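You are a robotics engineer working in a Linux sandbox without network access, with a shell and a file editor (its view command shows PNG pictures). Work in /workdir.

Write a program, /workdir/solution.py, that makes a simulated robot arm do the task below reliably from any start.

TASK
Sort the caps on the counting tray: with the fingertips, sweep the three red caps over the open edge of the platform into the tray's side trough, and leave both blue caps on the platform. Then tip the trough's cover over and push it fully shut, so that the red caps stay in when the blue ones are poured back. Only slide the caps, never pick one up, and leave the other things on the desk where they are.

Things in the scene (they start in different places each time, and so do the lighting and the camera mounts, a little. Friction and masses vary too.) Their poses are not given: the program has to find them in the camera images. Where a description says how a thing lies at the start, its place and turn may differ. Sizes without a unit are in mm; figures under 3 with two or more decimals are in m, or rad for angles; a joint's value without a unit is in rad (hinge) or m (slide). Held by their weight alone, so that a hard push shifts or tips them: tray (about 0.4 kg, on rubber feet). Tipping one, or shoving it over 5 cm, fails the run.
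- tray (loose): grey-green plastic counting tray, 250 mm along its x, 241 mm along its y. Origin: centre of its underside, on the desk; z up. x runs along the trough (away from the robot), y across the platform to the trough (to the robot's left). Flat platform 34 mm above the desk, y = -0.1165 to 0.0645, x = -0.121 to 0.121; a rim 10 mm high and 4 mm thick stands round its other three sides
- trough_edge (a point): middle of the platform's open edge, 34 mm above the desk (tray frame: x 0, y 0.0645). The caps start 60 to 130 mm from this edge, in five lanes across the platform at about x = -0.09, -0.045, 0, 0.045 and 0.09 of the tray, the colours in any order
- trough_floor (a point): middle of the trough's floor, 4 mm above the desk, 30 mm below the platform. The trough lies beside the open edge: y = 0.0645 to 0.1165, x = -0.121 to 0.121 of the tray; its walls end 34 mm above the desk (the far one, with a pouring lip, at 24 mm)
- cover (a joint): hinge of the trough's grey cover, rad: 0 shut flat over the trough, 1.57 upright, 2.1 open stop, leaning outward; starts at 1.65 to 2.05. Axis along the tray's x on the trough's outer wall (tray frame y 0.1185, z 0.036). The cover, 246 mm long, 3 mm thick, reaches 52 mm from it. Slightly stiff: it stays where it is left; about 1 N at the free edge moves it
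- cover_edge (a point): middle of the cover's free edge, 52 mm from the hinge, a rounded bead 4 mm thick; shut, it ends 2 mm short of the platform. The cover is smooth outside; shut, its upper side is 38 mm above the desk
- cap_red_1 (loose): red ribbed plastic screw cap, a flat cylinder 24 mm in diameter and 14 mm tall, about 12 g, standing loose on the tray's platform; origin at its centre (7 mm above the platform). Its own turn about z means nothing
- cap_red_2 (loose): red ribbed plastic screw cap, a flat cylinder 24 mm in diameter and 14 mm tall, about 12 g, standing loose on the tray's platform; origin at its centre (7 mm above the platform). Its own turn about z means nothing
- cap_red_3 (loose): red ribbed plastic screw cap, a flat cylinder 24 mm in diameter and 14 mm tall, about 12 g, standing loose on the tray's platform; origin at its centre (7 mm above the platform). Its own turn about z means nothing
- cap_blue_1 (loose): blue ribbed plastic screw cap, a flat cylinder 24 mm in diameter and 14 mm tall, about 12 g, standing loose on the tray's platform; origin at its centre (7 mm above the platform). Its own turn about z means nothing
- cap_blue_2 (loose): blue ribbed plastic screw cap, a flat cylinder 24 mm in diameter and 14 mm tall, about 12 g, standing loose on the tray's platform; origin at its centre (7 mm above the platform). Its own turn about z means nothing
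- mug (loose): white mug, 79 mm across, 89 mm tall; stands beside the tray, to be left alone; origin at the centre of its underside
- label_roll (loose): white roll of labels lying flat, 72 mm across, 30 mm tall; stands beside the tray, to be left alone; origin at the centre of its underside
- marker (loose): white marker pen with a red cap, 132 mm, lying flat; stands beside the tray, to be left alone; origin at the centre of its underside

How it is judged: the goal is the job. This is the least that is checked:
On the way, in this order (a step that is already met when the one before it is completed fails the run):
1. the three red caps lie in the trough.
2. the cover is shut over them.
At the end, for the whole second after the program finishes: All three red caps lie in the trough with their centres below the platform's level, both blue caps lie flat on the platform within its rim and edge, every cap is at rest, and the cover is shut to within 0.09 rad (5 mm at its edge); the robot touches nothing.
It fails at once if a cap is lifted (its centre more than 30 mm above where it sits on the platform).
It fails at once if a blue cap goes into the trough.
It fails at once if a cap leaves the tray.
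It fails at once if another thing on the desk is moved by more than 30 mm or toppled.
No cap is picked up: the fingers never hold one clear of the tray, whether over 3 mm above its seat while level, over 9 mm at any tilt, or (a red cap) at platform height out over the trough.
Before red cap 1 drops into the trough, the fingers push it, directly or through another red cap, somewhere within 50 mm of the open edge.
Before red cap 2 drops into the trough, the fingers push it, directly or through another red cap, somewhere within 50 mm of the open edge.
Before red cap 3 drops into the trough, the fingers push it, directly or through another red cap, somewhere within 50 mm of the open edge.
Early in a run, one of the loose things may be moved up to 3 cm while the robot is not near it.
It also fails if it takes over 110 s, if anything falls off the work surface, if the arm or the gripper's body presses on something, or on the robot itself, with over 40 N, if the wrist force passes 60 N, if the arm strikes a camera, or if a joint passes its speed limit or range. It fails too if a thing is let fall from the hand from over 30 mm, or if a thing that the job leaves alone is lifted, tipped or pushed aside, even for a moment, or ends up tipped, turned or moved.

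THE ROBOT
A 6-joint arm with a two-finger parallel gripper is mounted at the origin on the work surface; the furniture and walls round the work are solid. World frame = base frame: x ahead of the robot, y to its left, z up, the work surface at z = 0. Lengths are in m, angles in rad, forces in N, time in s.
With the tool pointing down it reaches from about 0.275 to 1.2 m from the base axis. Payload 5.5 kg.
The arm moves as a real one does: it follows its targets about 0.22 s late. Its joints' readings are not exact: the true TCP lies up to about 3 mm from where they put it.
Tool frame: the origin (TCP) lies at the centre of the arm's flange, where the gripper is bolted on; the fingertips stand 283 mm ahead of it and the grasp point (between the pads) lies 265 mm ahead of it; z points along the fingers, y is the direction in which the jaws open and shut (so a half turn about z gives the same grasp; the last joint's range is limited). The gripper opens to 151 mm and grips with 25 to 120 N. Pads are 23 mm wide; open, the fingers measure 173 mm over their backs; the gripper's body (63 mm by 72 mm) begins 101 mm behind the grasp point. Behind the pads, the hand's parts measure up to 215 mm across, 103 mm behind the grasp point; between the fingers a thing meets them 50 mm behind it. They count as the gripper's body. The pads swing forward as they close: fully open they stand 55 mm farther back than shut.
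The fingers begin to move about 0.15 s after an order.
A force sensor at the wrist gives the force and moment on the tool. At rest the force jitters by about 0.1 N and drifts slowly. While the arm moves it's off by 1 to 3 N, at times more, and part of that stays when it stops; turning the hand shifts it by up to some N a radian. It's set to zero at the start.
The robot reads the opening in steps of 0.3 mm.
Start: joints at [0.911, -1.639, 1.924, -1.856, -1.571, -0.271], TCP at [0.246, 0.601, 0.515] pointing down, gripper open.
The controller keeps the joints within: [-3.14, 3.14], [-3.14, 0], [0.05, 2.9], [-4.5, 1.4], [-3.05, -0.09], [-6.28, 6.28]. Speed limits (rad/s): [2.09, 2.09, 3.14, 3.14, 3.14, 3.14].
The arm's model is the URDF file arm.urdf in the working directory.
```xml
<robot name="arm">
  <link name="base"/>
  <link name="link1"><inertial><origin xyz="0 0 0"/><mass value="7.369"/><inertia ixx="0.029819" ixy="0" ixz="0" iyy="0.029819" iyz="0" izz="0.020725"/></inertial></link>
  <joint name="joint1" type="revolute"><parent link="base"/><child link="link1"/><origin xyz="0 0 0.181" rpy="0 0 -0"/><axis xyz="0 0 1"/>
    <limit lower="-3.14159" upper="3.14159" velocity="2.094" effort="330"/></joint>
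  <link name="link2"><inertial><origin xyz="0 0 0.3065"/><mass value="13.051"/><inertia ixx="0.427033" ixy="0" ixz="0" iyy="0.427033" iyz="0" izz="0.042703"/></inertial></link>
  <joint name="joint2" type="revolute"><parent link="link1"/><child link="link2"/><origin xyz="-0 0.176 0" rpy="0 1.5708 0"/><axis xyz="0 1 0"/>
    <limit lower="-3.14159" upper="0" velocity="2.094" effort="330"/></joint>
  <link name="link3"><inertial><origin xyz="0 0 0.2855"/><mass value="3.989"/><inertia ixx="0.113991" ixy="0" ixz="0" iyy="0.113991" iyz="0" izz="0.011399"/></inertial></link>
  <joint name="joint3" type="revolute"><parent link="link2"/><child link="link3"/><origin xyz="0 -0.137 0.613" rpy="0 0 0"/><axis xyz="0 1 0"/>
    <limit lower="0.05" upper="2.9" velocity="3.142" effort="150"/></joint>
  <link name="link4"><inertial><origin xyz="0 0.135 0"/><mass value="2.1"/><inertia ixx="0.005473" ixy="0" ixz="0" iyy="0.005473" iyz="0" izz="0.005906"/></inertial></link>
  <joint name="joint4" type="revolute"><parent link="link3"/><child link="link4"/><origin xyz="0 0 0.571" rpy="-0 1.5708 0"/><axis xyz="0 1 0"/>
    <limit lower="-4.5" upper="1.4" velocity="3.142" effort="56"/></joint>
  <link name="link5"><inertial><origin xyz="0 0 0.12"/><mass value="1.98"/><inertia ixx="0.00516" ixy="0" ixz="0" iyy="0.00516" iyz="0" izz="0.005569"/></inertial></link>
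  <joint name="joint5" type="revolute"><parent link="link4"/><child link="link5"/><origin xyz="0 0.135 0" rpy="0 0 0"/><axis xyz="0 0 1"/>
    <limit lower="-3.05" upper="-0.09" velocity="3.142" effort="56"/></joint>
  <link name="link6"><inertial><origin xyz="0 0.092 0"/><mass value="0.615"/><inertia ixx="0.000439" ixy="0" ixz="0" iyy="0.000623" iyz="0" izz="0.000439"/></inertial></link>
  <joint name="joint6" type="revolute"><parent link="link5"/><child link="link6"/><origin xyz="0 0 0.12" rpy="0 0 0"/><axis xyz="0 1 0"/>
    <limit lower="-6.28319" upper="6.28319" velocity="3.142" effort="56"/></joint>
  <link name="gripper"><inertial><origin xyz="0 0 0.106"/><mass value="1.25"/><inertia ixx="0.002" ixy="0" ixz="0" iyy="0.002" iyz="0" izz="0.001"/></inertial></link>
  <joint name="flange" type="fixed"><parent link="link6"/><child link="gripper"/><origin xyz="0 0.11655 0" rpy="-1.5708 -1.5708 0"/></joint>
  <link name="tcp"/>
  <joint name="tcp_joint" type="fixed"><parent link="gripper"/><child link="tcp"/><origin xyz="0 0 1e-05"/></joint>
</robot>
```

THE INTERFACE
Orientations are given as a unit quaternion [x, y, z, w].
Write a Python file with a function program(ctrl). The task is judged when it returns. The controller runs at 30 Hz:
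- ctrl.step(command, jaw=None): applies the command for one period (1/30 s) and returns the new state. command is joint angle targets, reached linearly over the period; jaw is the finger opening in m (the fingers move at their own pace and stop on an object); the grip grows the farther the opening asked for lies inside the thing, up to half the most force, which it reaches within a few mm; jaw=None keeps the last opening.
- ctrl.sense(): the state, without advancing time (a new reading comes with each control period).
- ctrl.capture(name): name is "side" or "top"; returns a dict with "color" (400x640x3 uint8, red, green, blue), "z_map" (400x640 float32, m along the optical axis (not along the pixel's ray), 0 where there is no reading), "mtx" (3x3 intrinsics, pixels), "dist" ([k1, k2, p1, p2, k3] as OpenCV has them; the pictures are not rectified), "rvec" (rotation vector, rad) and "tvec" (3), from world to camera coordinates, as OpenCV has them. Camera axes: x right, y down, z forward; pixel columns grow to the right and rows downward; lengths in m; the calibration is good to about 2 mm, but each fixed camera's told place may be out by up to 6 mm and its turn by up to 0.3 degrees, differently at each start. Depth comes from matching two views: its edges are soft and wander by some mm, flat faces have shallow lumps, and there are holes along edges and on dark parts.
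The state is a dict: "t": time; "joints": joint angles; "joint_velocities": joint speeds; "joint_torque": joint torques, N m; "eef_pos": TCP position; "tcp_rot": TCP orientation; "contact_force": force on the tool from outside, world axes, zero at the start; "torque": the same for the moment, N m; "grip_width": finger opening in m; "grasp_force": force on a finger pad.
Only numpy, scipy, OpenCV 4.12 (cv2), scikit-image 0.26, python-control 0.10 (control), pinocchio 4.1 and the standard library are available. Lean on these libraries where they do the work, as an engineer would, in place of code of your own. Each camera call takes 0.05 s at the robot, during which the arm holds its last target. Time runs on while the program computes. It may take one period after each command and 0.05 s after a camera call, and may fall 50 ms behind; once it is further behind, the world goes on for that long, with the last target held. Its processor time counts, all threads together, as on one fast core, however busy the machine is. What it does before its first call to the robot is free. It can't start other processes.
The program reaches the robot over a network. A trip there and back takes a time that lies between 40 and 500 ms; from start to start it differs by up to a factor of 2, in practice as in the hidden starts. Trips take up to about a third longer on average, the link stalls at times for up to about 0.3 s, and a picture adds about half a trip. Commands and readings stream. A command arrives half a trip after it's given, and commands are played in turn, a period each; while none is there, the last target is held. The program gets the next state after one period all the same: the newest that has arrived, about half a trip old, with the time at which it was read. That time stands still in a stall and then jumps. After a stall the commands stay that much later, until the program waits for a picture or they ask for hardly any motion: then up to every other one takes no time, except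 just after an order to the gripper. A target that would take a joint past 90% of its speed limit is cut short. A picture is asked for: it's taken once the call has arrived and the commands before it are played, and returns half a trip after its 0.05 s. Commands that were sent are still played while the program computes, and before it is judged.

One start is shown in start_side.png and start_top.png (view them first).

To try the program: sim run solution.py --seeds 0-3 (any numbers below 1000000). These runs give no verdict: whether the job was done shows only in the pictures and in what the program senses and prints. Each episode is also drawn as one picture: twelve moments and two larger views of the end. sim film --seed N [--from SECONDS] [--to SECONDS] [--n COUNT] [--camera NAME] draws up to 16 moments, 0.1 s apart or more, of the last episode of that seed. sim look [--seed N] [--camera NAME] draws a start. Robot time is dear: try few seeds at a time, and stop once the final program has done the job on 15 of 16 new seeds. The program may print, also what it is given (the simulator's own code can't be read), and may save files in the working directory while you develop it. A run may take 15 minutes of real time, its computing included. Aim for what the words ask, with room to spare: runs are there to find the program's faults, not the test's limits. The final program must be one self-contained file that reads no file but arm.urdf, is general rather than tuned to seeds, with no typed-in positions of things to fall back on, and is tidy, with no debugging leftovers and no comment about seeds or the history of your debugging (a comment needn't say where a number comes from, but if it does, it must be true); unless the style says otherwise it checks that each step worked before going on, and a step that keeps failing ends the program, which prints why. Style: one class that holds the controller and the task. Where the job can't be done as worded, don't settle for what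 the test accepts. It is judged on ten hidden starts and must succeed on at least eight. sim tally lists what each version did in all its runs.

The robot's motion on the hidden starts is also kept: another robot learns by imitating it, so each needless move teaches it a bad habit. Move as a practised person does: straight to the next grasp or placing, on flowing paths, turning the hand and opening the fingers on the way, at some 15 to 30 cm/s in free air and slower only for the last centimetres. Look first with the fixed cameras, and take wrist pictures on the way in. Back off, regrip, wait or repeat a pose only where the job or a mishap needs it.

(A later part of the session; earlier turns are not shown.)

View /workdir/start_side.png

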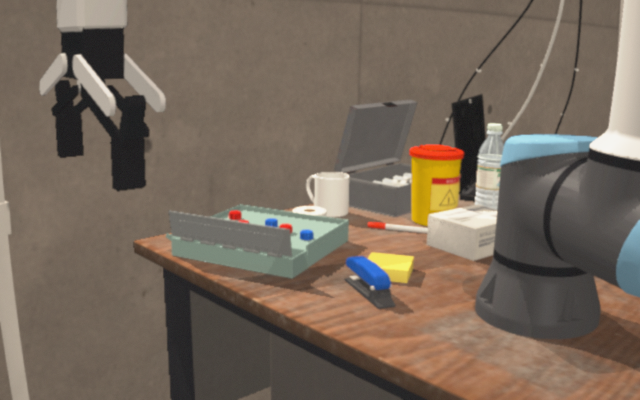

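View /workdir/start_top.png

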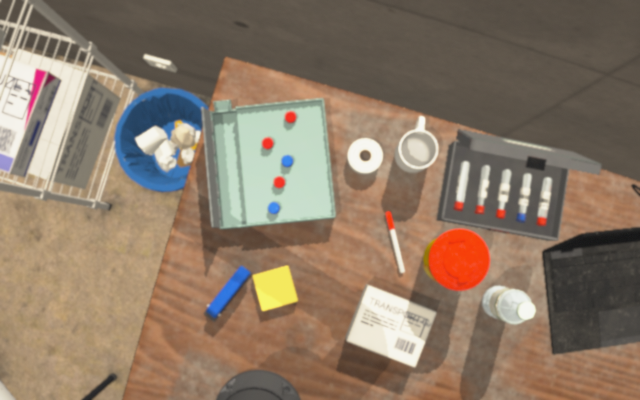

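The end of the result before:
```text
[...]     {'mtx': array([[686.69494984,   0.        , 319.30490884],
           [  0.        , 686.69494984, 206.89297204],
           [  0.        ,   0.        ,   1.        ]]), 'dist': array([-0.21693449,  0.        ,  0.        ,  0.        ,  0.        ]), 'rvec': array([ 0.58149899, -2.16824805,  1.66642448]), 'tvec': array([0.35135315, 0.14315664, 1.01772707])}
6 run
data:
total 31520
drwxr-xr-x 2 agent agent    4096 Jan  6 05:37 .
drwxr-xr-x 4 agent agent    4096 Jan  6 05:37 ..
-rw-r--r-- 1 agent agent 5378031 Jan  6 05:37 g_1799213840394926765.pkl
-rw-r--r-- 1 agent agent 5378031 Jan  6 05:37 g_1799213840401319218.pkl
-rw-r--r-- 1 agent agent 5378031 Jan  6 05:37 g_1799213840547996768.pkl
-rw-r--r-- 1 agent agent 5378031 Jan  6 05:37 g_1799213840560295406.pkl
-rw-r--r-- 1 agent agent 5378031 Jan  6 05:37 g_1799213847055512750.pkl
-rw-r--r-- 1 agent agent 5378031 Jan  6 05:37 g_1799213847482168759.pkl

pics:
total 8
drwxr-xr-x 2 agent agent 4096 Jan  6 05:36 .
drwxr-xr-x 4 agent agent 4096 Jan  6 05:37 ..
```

```bash
cd /workdir; cat > view.py <<'E'
import pickle,glob,cv2,numpy as np
fs=sorted(glob.glob('data/g_*'))
def cloud(c):
    h,w=c['z_map'].shape
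    u,v=np.meshgrid(np.arange(w),np.arange(h))
    n=cv2.undistortPoints(np.stack([u,v],-1).reshape(-1,1,2).astype(float),c['mtx'],c['dist']).reshape(h,w,2)
    z=c['z_map']; P=np.dstack([n*z[...,None],z])
    R=cv2.Rodrigues(c['rvec'])[0]
    return (P-c['tvec'])@R
rows=[];rows2=[]
for f in fs:
    d=pickle.load(open(f,'rb'))
    c=d['top'];W=cloud(c)
    R=cv2.Rodrigues(c['rvec'])[0];print(-R.T@c['tvec'], -cv2.Rodrigues(d['side']['rvec'])[0].T@d['side']['tvec'])
    z=cv2.applyColorMap(np.clip((W[...,2]+.01)/.1*255,0,255).astype(np.uint8),cv2.COLORMAP_TURBO);z[c['z_map']==0]=0
    sl=np.s_[60:280,170:400]
    rows.append(np.vstack([c['color'][sl][...,::-1],z[sl]]))
    c=d['side'];W=cloud(c)
    z=cv2.applyColorMap(np.clip((W[...,2]+.01)/.1*255,0,255).astype(np.uint8),cv2.COLORMAP_TURBO);z[c['z_map']==0]=0
    sl=np.s_[170:310,140:380]
    rows2.append(np.vstack([c['color'][sl][...,::-1],z[sl]]))
cv2.imwrite('a.png',cv2.resize(np.hstack(rows[:3]),None,fx=2.6,fy=2.6,interpolation=cv2.INTER_CUBIC))
cv2.imwrite('b.png',cv2.resize(np.hstack(rows[3:]),None,fx=2.6,fy=2.6,interpolation=cv2.INTER_CUBIC))
cv2.imwrite('c.png',cv2.resize(np.vstack([np.hstack(rows2[:3]),np.hstack(rows2[3:])]),None,fx=2.5,fy=2.5,interpolation=cv2.INTER_CUBIC))
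E
python view.py
```

View /workdir/a.png

View /workdir/b.png

View /workdir/c.png

```text
[ 0.37018879 -0.08117566  1.39130291] [-0.22399736  0.99506639  0.39300703]
[ 0.37148726 -0.09981694  1.41060504] [-0.22438337  0.99254861  0.40799317]
[ 0.36996502 -0.09186625  1.38681916] [-0.20641505  1.00005799  0.41620959]
[ 0.35623695 -0.09939082  1.41568813] [-0.20133598  0.99500534  0.41129667]
[ 0.34657422 -0.093475    1.4134251 ] [-0.19545922  0.98986399  0.40208982]
[ 0.3721551  -0.09365952  1.3834169 ] [-0.21739793  1.00132839  0.41677168]
```

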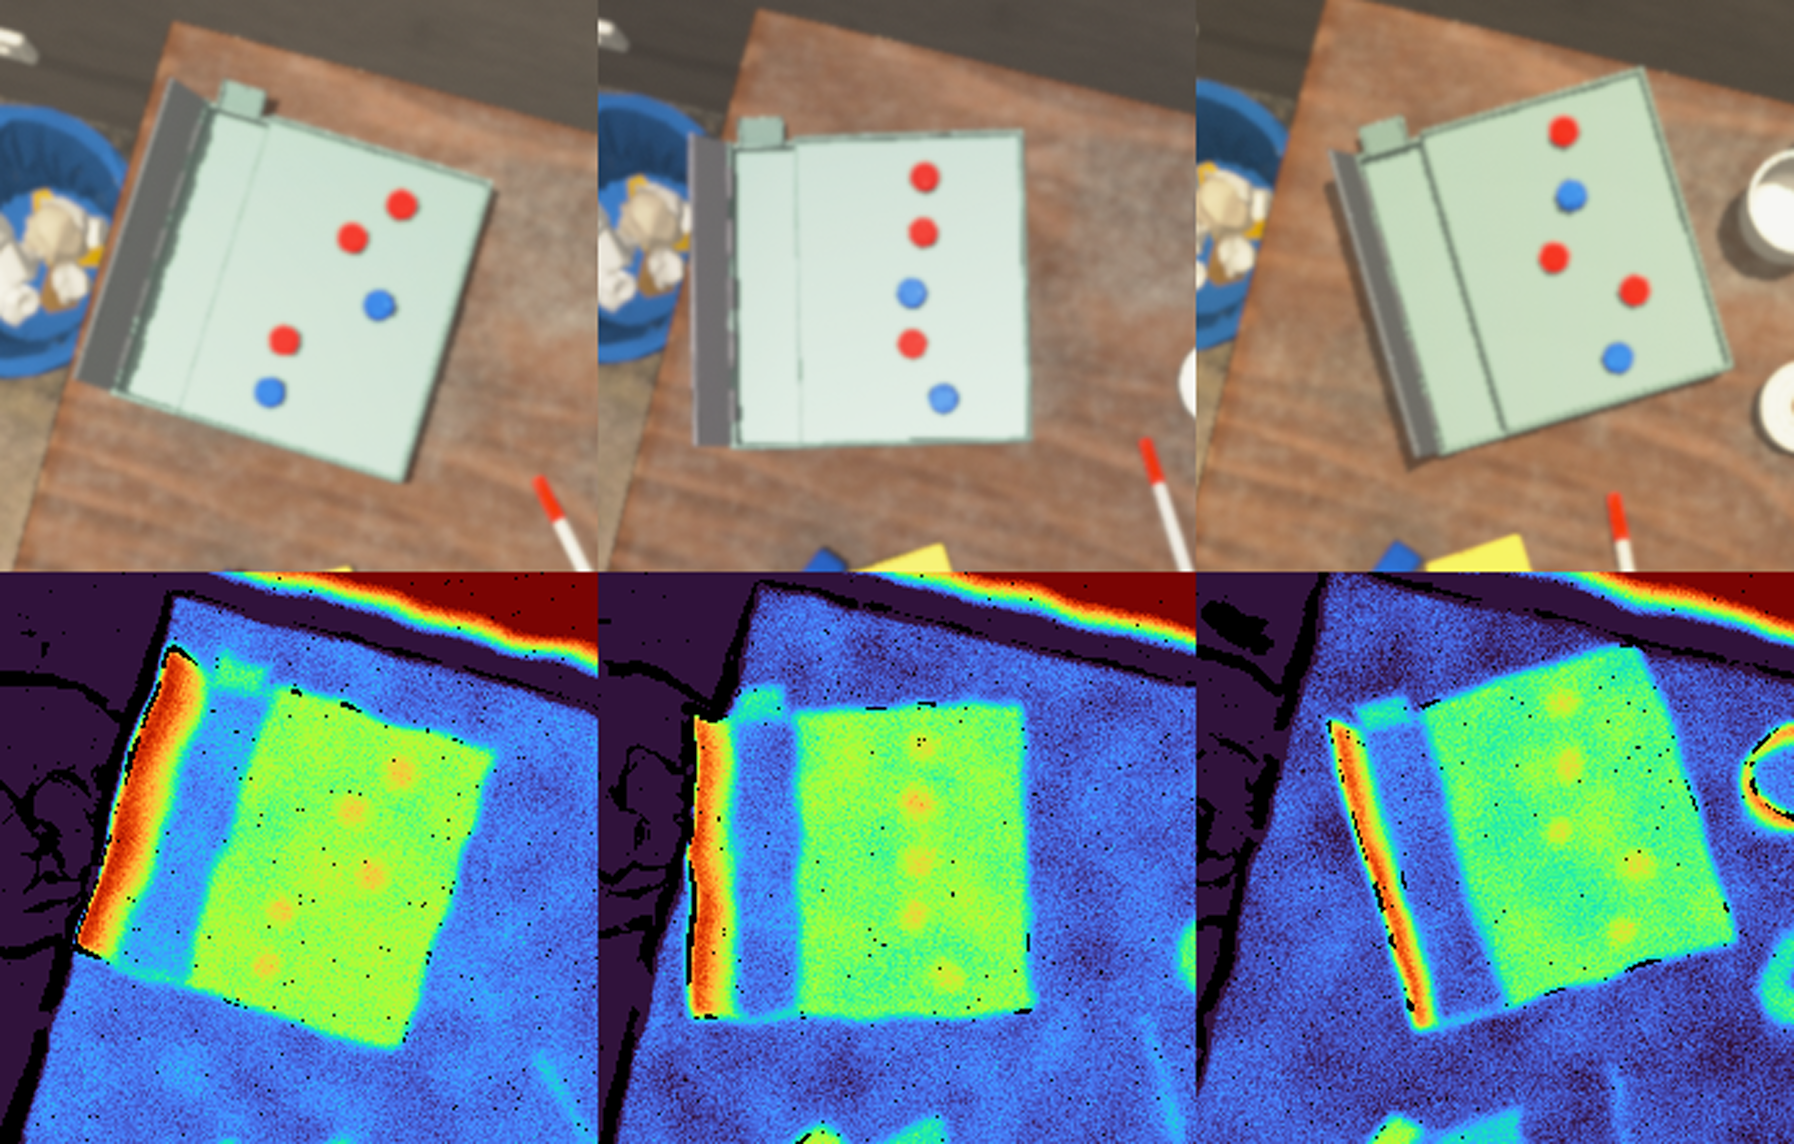

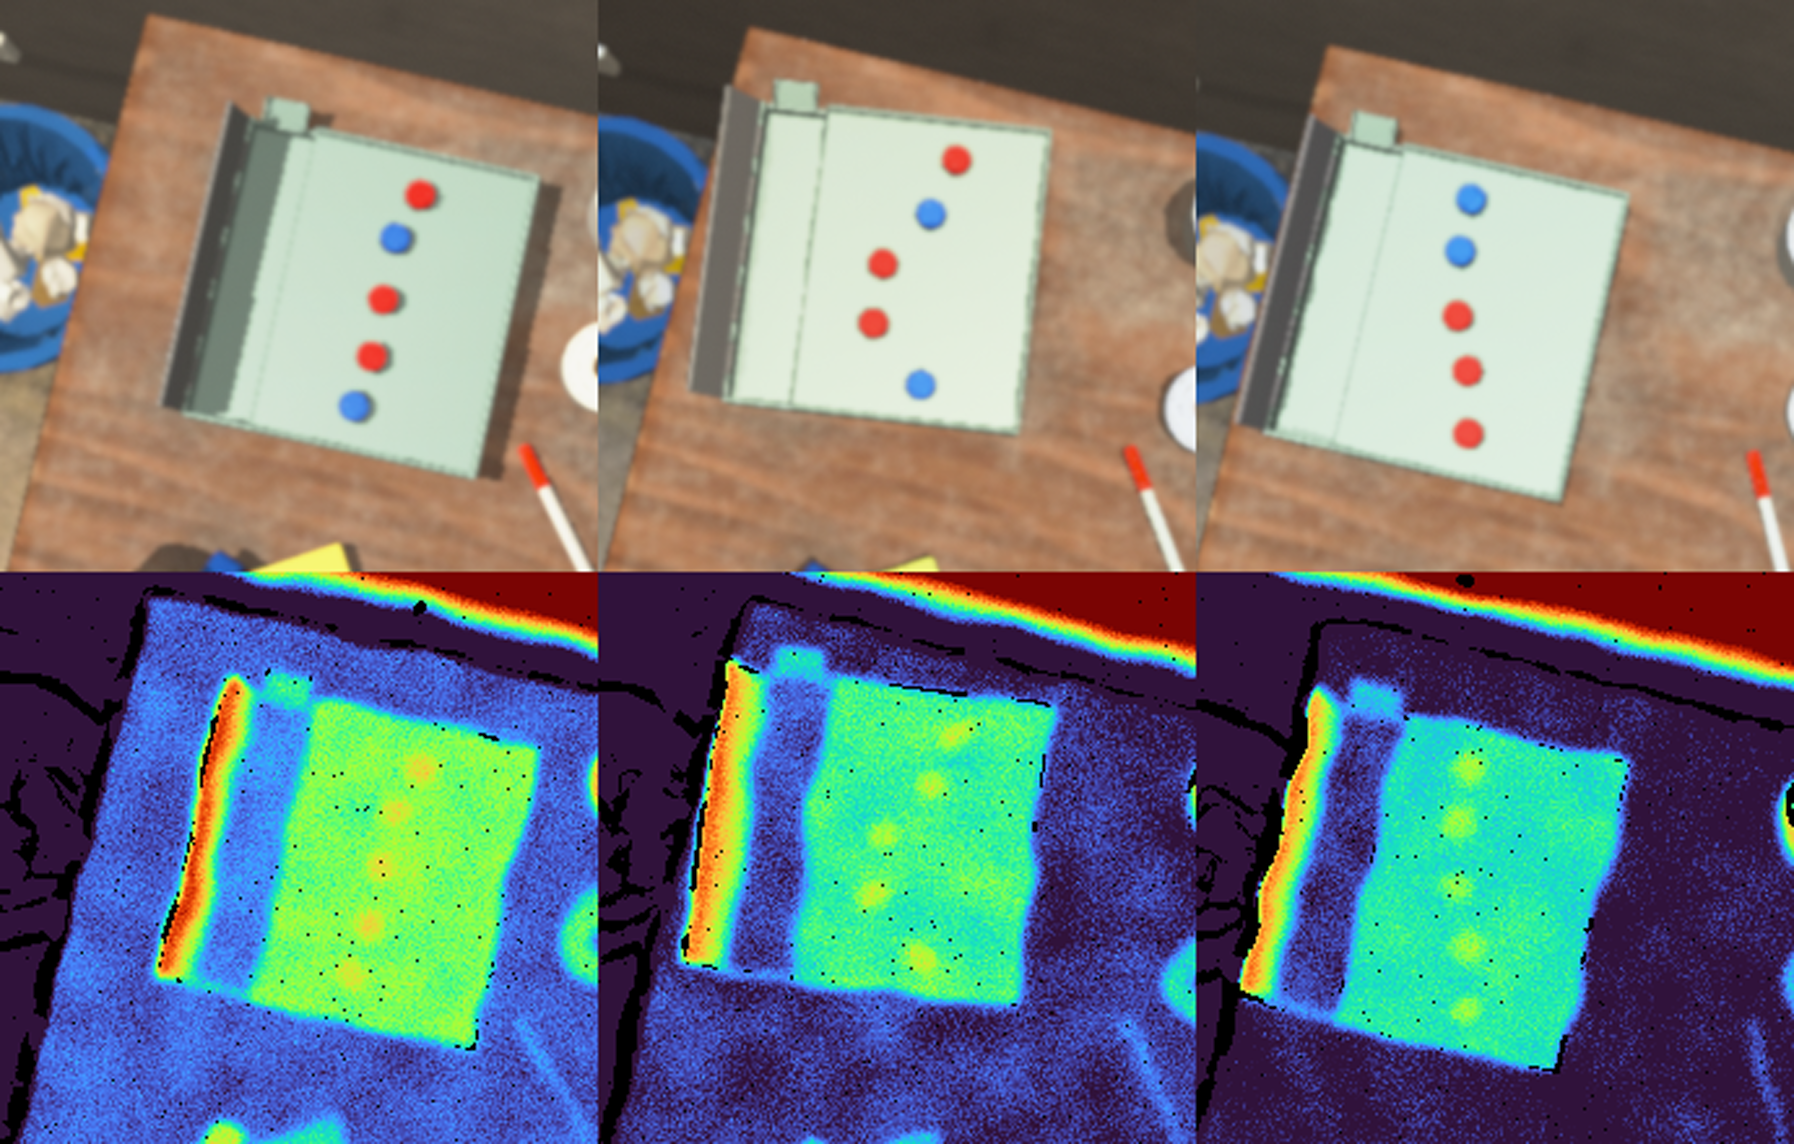

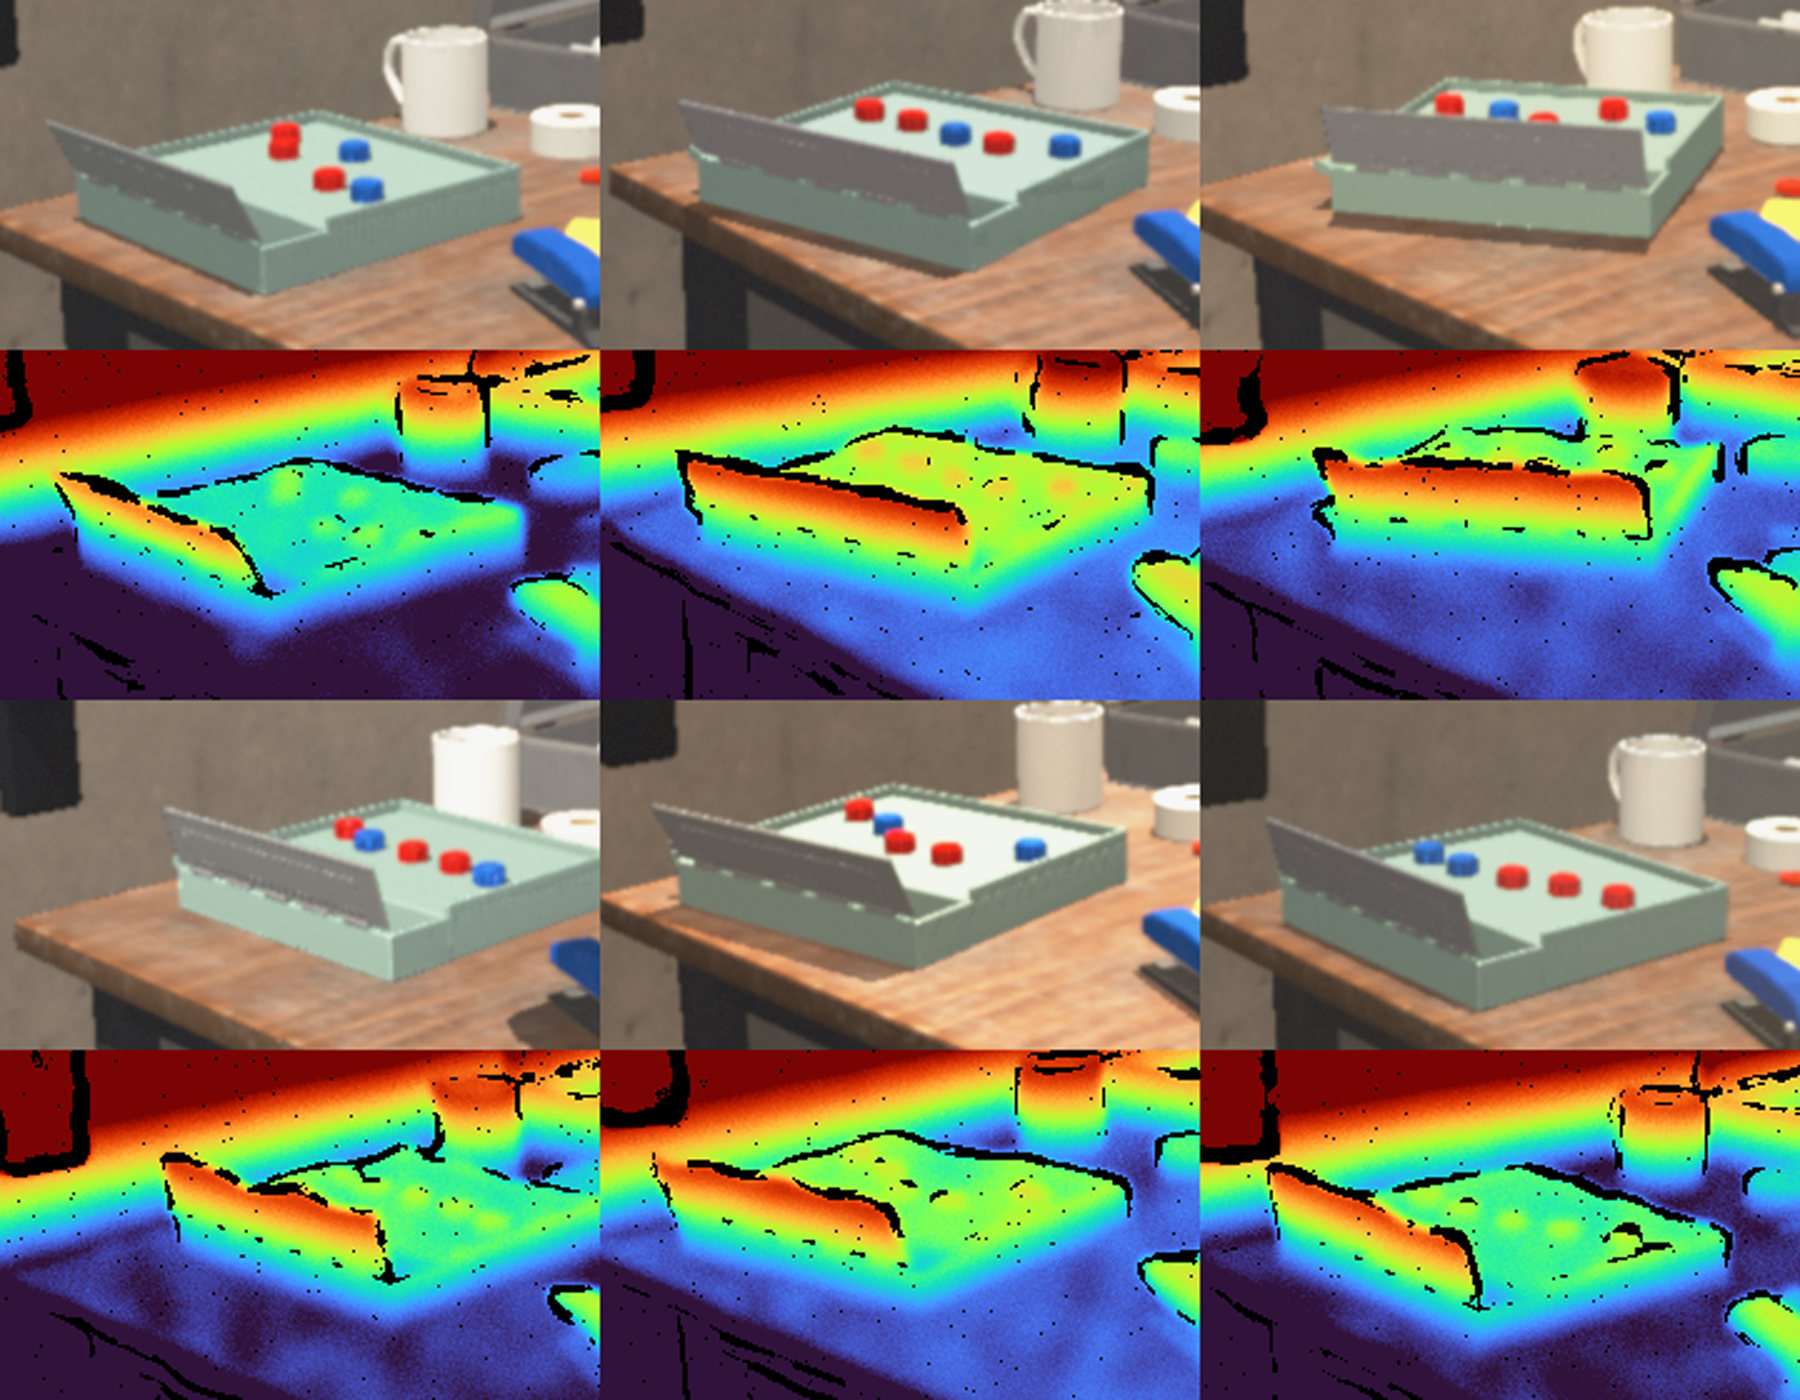

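```bash
cd /workdir; cat > probe.py <<'E'
import numpy as np, pickle, os, time, pinocchio as pin
from scipy.spatial.transform import Rotation as Rot
m=pin.buildModelFromUrdf('arm.urdf');dd=m.createData();fid=m.getFrameId('tcp')
def fk(q):
    pin.framesForwardKinematics(m,dd,q);return dd.oMf[fid].copy()
def ik(p,R,q):
    q=q.copy()
    for i in range(30):
        T=fk(q);e=np.r_[p-T.translation,pin.log3(R@T.rotation.T)]
        if np.abs(e).max()<1e-7:break
        q+=np.linalg.solve(pin.computeFrameJacobian(m,dd,q,fid,pin.LOCAL_WORLD_ALIGNED),e)
    return q
def down(yaw): # yaw of the tool y axis
    y=np.array([np.cos(yaw),np.sin(yaw),0]);z=np.array([0,0,-1.]);return np.c_[np.cross(y,z),y,z]
def program(ctrl):
    s=ctrl.sense();q=s['joints'].copy()
    T=fk(q);y0=np.arctan2(T.rotation[1,1],T.rotation[0,1]);print(y0);p0=T.translation.copy()
    out=[]
    def cap():
        out.append(dict(top=ctrl.capture('top'),side=ctrl.capture('side'),s=ctrl.sense()))
    for i in range(7):cap()
    for p,y,j in [((.55,.30,.283+.13),0,.0),((.6,.16,.283+.12),0,0.),((.6,0.,.283+.09),0,0.014),((.6,0.,.283+.09),-1.57,0.)]:
        p=np.array(p)
        for k in range(1,61):
            a=k/60;a=a*a*(3-2*a)
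            q=ik(p0+(p-p0)*a,down(y0+(y-y0)*a),q);ctrl.step(q,j)
        for k in range(20):ctrl.step(q)
        p0=p;y0=y;cap();print(q,out[-1]['s']['grip_width'],out[-1]['s']['contact_force'])
    pickle.dump(out,open(f'data/p_{time.time_ns()}.pkl','wb'))
E
sim run probe.py --seeds 6-7
cat > v2.py <<'E'
import pickle,glob,cv2,numpy as np
for n,f in enumerate(sorted(glob.glob('data/p_*'))):
    o=pickle.load(open(f,'rb'))
    for a,b in zip(o[:6],o[1:7]):print(b['s']['t'],(np.abs(a['top']['color'].astype(int)-b['top']['color']).max(2)>40).sum())
    cv2.imwrite(f'p{n}.png',np.vstack([np.hstack([k['top']['color'],k['side']['color']]) for k in o[7:]])[...,::-1])
E
python v2.py; ls pics
```

View /workdir/p0.png

```text
seed 6: ran (24.29 s, 0.05 s of it while the program computed)
  peaks (forces smoothed over 0.04 s; joint_speed as a share of its limit): {'wrist_N': 1.0, 'joint_speed': 0.36}
  printed:
    -0.38879633881814374
    [ 0.2179117  -1.61074576  2.09128448 -2.05133881 -1.57079553 -1.35288095] 0.0 [-0.72316284  0.12397422  0.08931557]
    [-0.02340852 -1.61144669  2.11180478 -2.07115809 -1.57079641 -1.59420117] 0.0 [-0.55464589  0.19522029 -0.19165056]
    [-0.29422663 -1.61860815  2.17949738 -2.13168939 -1.57079739 -1.86501928] 0.013939 [-0.71824258  0.29372572  0.18110278]
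    [-0.29422755 -1.61860856  2.17949838 -2.13169242 -1.57079281 -0.2950202 ] -0.0 [ 0.69554825 -1.1889142  -0.01354198]
seed 7: ran (22.62 s)
  peaks (forces smoothed over 0.04 s; joint_speed as a share of its limit): {'wrist_N': 1.0, 'joint_speed': 0.36}
  printed:
    -0.38879180847634043
    [ 0.2179117  -1.61074576  2.09128448 -2.05133881 -1.57079553 -1.35288095] 0.0 [-0.31676406  0.31797215 -0.00982207]
    [-0.02340852 -1.61144669  2.11180478 -2.07115809 -1.57079641 -1.59420117] -0.0 [-0.17597319  0.30606664  0.07101412]
    [-0.29422663 -1.61860815  2.17949738 -2.13168939 -1.57079739 -1.86501928] 0.013939 [-0.2815291   0.20197884 -0.29142465]
    [-0.29422755 -1.61860856  2.17949838 -2.13169242 -1.57079281 -0.2950202 ] 0.0 [-0.00196465 -0.9627793   0.08953363]
seed 6 drawn, picture: /workdir/pics/film_8_6.png
seed 7 drawn, picture: /workdir/pics/film_8_7.png
2 run
2.0417 0
3.1333 0
4.2667 0
5.375 0
6.4833 0
7.5833 0
1.7833 0
2.7583 0
3.725 0
4.6917 0
5.6167 0
6.5833 0
film_8_6.png
film_8_7.png
```

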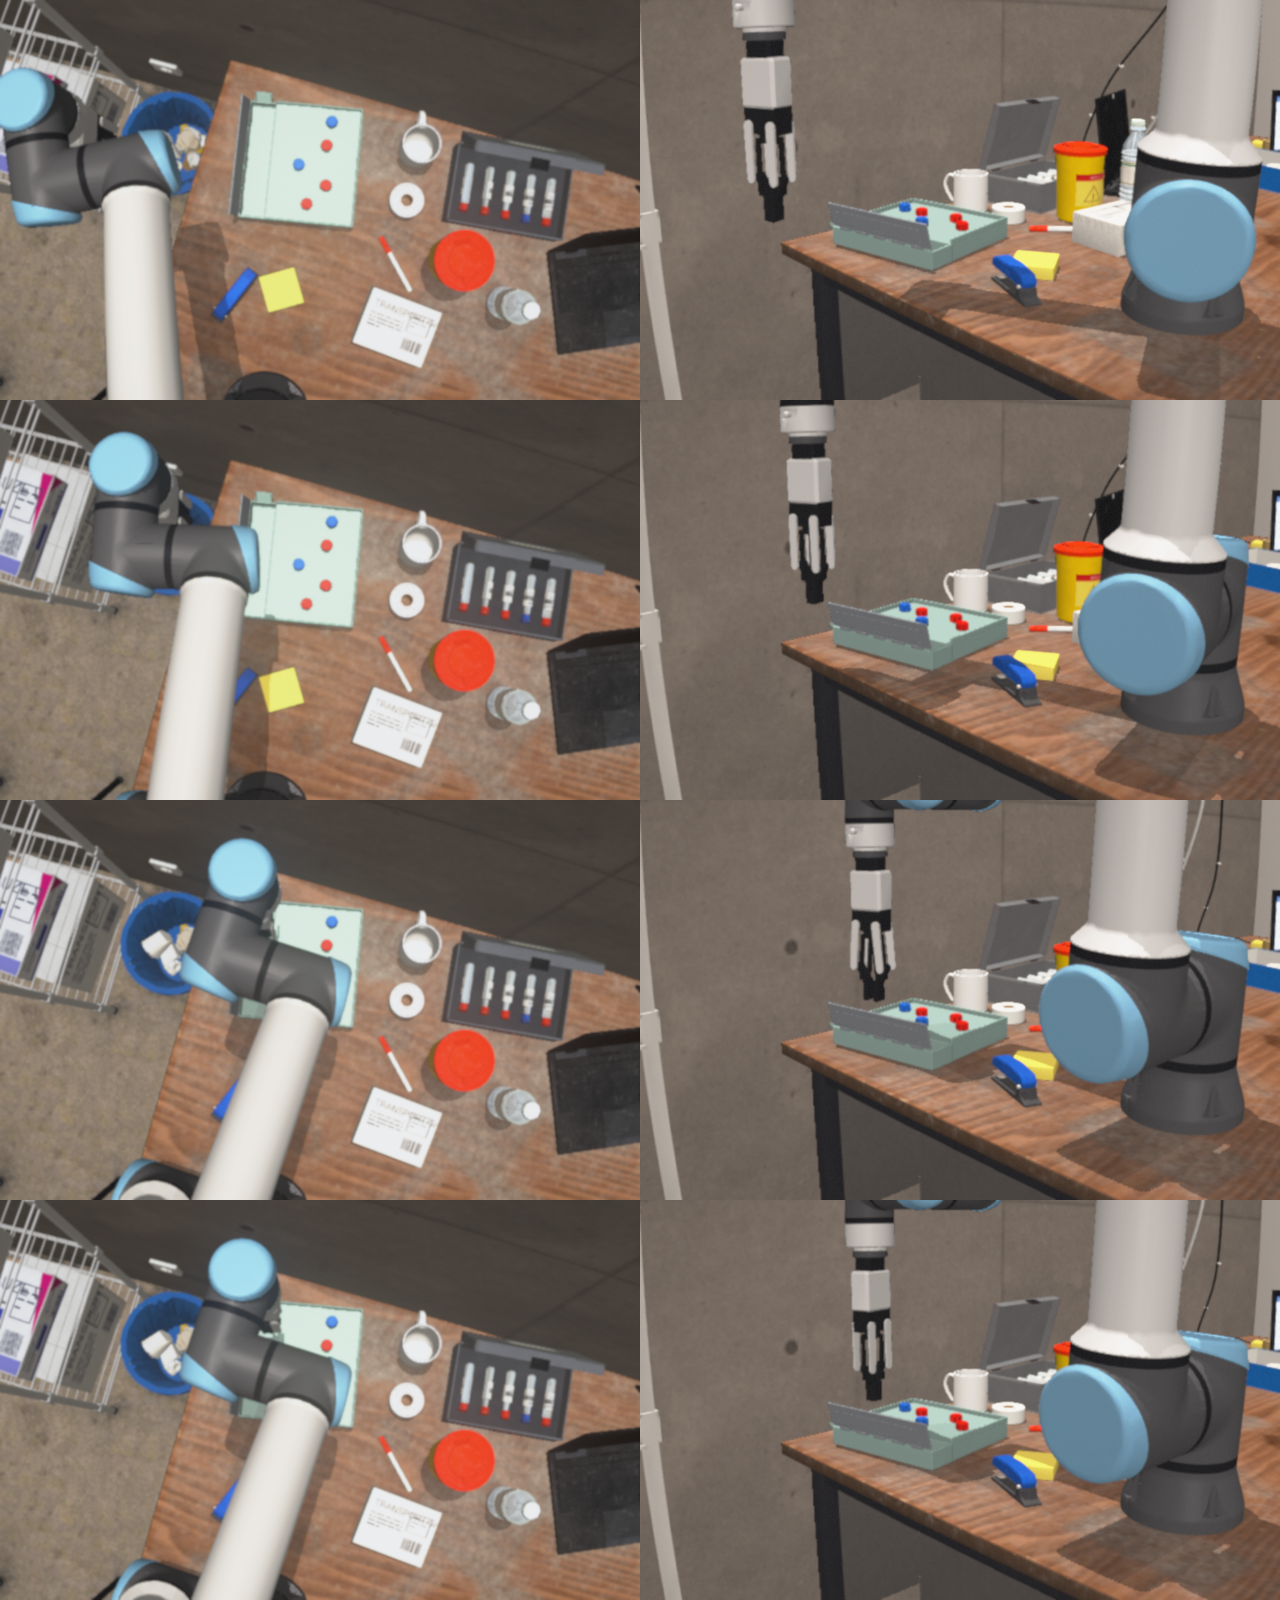

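```bash
cd /workdir; cat > v3.py <<'E'
import pickle,glob,cv2,numpy as np
from scipy.spatial.transform import Rotation as Rot
rows=[]
for n,f in enumerate(sorted(glob.glob('data/p_*'))):
    o=pickle.load(open(f,'rb'));r=[]
    for k in o[6:]:
        c=k['side'];s=k['s'];R=Rot.from_quat(s['tcp_rot']).as_matrix();tip=s['eef_pos']+R[:,2]*.283
        pr=lambda P:cv2.projectPoints(np.array(P),c['rvec'],c['tvec'],c['mtx'],c['dist'])[0][:,0]
        u=pr([tip])[0].astype(int);S=6
        im=cv2.resize(cv2.getRectSubPix(c['color'],(61,121),(float(u[0]),float(u[1]-45))),None,fx=S,fy=S,interpolation=cv2.INTER_CUBIC)
        im=(255*(im/255.)**.6).astype(np.uint8)
        for h in (0,.02,.04,.06):
          for p in pr([tip+R@[a*.0115,b*.011,-h] for a in(-1,1) for b in (-1,1)]):
            cv2.circle(im,tuple(((p-u+[30,105]+.5)*S).astype(int)),2,(0,255,0),-1)
        r.append(im)
    rows.append(np.hstack(r))
cv2.imwrite('a.png',np.vstack(rows)[...,::-1])
E
python v3.py; sim film --seed 6 --from 17 --to 24 --n 4 --camera foo
```

View /workdir/a.png

View /workdir/pics/film_8_6.png

```text
refused: cameras: side, top
```

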